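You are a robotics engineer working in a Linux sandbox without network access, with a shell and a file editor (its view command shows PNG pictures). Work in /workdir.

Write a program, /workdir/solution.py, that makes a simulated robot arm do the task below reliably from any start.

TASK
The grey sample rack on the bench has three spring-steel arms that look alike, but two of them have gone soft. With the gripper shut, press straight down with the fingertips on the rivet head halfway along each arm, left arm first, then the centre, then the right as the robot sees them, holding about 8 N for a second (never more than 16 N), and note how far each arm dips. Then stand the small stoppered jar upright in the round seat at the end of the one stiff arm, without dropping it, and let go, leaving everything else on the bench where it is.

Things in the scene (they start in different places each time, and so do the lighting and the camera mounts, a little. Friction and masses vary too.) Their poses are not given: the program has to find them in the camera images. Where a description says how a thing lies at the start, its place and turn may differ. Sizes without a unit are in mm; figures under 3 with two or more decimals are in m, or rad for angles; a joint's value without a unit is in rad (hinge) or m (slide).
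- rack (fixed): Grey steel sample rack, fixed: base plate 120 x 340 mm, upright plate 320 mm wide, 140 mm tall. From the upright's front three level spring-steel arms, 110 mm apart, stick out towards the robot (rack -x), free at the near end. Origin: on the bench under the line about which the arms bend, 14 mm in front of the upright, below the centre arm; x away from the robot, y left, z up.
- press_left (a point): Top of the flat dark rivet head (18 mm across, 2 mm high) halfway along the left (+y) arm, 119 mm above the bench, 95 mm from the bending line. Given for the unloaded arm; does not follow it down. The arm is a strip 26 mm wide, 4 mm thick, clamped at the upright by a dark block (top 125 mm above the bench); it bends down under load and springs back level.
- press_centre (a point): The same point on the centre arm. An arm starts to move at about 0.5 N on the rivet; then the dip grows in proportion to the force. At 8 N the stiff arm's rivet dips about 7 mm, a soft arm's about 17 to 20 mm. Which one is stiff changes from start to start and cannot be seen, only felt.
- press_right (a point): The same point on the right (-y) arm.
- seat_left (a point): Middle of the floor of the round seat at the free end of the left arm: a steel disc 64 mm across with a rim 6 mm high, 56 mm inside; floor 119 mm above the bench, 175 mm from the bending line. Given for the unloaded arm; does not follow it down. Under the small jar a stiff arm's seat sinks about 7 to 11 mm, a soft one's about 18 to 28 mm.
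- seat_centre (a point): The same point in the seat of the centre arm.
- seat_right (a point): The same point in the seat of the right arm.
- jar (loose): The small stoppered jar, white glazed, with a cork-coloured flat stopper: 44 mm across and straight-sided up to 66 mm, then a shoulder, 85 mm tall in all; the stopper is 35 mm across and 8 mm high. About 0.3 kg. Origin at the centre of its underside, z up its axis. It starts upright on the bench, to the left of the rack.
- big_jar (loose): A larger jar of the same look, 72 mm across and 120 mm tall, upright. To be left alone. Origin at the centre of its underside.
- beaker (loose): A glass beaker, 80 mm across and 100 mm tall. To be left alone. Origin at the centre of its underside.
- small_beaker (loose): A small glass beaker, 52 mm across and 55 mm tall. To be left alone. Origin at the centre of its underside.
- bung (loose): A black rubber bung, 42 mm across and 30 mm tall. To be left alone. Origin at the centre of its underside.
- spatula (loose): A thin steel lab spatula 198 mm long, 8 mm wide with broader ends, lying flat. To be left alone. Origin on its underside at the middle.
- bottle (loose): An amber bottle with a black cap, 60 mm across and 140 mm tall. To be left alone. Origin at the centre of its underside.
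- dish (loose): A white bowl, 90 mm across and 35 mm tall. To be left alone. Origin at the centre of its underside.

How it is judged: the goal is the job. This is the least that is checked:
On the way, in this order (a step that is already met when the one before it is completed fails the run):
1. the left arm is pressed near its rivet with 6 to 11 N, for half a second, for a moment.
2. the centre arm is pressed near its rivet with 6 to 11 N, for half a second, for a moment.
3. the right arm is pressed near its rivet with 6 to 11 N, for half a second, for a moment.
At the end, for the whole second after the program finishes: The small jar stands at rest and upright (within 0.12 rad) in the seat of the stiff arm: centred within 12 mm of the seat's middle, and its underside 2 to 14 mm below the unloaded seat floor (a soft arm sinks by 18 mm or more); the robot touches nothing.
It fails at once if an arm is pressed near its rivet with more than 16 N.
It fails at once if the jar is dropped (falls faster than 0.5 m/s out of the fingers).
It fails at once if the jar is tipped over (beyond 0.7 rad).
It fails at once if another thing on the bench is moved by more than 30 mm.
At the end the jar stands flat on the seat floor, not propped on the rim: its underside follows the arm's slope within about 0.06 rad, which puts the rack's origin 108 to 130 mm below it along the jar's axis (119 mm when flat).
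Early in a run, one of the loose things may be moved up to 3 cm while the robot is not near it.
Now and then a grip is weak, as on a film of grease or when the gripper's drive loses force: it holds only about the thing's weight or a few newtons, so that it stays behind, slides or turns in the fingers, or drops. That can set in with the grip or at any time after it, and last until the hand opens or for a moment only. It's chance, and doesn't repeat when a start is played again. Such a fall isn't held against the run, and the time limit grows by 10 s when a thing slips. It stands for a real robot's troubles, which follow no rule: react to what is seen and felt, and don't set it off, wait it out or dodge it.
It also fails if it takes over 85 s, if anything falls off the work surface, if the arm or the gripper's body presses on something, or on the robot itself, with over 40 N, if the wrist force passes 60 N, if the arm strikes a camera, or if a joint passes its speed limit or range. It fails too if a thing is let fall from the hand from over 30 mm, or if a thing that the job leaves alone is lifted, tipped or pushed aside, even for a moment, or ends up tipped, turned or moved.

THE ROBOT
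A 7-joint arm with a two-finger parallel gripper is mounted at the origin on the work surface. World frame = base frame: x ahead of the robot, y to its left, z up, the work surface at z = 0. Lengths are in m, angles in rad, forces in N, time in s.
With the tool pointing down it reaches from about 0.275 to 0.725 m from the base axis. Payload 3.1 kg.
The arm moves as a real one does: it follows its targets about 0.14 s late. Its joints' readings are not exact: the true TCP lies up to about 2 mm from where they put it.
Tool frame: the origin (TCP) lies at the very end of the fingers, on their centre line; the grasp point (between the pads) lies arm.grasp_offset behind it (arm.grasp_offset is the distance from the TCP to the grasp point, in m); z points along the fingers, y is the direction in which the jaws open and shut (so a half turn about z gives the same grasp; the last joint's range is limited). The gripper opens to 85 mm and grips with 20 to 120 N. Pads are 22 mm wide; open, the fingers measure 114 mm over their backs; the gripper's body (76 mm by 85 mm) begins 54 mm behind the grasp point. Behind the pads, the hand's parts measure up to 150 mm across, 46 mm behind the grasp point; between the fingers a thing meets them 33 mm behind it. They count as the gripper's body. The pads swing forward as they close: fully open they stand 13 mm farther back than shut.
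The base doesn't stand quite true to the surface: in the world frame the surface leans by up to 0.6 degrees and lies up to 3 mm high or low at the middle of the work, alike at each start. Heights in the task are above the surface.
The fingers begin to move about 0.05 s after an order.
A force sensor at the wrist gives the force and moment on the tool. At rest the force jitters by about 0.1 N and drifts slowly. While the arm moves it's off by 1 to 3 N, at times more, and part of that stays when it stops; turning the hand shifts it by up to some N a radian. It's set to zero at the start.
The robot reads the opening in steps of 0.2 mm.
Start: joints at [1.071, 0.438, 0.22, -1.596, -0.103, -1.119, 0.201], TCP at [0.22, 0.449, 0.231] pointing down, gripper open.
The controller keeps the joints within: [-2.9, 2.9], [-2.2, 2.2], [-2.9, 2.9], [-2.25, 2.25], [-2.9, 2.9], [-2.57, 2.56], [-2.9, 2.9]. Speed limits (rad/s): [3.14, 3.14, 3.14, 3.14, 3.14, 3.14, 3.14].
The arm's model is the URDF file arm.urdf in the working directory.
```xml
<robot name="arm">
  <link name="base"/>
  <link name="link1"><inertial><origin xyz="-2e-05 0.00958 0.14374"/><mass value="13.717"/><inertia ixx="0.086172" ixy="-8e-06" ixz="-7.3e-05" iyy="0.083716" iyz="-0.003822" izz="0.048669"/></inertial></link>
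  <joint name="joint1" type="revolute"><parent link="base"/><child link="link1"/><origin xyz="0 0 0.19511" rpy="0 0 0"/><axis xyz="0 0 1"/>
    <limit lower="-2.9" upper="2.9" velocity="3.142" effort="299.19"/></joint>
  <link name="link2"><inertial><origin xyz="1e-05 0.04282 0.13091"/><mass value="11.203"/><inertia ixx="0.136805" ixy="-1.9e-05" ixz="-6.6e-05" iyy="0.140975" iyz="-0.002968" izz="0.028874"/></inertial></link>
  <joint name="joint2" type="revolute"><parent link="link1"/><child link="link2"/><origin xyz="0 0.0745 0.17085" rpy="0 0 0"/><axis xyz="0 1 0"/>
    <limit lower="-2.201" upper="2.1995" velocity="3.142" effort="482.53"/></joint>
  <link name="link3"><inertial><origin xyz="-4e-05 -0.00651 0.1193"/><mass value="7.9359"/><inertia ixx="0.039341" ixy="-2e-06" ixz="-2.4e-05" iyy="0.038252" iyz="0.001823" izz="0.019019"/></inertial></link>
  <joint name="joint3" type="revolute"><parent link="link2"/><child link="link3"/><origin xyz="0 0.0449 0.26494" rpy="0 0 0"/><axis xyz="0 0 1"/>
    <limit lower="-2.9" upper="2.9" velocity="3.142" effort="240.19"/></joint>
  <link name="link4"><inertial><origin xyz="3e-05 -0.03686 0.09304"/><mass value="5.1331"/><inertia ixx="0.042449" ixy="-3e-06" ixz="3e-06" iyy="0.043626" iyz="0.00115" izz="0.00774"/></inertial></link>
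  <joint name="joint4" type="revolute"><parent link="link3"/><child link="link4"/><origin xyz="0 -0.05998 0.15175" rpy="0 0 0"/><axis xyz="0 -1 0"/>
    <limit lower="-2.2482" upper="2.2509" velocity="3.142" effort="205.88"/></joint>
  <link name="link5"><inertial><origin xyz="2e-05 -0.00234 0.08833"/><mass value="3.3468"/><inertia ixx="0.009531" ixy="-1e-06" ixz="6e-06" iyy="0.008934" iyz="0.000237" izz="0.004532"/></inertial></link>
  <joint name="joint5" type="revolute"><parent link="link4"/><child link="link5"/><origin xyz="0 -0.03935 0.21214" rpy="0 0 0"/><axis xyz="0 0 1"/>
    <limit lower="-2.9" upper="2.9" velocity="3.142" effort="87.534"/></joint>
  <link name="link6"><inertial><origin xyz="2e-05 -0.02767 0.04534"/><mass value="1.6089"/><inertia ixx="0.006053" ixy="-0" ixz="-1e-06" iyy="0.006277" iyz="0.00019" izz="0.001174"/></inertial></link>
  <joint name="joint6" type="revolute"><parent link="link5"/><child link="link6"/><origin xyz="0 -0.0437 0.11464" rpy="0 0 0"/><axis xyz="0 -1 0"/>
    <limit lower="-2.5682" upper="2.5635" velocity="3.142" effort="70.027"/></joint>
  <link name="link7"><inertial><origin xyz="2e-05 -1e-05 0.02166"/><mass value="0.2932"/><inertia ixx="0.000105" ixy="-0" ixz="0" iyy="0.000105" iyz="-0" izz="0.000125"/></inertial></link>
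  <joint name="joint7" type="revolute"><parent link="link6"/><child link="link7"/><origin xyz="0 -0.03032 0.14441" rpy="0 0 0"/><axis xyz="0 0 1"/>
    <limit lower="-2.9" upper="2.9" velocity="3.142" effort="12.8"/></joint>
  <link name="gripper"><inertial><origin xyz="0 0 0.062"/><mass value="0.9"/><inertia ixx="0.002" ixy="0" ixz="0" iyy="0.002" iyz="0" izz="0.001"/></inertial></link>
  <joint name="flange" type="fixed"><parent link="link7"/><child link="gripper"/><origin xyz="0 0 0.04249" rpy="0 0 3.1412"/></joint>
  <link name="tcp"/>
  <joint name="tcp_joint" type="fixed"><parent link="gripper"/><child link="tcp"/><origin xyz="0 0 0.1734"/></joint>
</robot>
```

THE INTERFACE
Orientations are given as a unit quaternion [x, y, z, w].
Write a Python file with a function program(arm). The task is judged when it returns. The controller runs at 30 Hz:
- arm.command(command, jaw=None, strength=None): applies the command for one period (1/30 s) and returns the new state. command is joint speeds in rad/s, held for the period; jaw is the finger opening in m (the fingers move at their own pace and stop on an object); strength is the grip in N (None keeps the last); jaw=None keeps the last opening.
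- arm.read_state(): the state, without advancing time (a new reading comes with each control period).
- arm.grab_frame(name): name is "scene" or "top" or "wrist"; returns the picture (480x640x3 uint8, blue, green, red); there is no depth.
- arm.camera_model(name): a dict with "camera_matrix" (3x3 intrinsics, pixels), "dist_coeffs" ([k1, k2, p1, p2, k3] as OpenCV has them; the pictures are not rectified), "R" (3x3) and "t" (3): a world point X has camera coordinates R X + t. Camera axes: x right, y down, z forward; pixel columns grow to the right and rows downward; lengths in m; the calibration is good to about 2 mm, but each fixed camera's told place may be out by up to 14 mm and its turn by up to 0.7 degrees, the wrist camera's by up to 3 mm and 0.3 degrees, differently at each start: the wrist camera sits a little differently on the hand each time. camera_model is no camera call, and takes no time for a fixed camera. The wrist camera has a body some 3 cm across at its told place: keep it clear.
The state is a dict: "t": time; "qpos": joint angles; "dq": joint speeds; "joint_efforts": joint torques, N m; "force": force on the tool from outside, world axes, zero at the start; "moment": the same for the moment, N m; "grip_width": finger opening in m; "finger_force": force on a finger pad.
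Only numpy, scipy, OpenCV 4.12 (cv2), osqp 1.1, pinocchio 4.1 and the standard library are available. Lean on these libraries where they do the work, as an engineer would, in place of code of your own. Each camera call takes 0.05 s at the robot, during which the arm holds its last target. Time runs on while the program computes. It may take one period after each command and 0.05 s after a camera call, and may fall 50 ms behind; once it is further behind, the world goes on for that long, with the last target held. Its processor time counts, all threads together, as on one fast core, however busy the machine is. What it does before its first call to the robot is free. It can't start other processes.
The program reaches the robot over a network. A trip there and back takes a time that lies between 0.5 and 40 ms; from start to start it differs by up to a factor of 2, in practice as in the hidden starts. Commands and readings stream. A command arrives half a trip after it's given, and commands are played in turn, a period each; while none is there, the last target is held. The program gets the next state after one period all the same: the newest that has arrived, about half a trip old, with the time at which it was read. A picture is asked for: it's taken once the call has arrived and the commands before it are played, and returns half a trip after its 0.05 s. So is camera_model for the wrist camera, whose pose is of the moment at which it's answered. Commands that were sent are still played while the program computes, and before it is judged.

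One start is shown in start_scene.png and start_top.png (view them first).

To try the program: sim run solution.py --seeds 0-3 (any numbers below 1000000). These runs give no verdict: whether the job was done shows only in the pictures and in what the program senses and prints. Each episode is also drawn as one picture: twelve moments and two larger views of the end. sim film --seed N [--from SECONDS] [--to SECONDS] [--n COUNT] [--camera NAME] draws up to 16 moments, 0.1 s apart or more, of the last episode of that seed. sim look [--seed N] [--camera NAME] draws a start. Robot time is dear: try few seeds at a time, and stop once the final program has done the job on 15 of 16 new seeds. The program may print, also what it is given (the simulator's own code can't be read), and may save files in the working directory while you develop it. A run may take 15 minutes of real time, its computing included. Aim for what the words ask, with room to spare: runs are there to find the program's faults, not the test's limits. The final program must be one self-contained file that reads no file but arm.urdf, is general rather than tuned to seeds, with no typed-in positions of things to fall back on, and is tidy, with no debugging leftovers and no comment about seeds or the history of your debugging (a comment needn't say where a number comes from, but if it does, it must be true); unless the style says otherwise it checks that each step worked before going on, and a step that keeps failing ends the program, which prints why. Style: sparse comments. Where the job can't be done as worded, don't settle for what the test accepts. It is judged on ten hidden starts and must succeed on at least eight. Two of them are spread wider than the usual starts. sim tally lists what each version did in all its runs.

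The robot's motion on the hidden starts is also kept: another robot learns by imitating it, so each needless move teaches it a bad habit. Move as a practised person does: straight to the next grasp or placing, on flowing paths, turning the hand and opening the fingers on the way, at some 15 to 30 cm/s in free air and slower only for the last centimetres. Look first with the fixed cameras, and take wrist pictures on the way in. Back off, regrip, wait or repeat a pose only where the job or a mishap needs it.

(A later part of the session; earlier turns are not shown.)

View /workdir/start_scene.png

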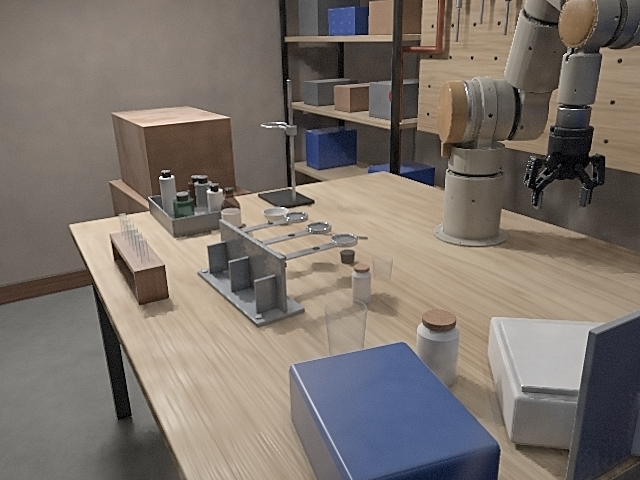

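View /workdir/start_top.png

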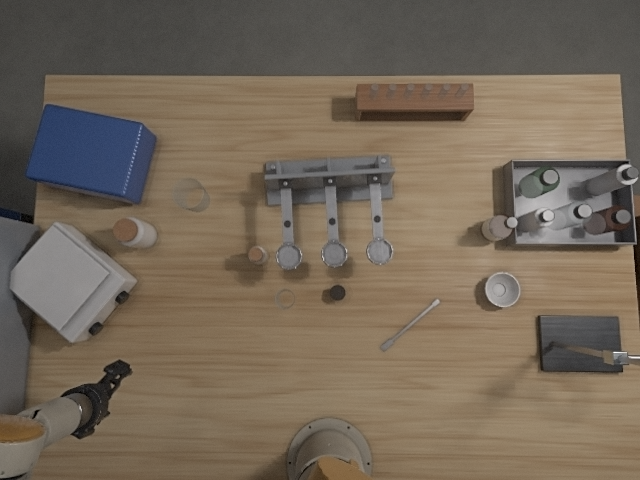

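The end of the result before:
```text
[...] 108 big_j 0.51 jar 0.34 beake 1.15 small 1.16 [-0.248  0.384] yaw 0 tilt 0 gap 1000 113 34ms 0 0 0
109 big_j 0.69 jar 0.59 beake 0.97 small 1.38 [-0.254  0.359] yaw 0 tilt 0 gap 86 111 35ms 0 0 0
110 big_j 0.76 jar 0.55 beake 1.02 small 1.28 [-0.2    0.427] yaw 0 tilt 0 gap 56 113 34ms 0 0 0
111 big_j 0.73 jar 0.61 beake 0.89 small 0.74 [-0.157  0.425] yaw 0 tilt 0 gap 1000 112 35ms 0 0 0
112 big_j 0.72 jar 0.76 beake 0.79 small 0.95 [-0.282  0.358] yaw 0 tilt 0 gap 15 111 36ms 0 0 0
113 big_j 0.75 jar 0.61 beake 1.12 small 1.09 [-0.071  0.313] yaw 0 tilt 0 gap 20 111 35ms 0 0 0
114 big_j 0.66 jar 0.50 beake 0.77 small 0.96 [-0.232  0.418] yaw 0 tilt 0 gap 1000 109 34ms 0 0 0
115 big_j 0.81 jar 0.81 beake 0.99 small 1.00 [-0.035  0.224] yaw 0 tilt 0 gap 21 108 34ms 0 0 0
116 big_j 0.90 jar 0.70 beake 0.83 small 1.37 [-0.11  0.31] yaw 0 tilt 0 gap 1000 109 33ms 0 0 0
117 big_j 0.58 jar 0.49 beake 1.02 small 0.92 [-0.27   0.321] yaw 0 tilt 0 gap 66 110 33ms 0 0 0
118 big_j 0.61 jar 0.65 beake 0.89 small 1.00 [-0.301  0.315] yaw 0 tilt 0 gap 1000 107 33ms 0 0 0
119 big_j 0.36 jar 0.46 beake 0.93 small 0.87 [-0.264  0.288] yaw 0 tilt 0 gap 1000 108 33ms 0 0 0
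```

View /workdir/m1.png

View /workdir/m2.png

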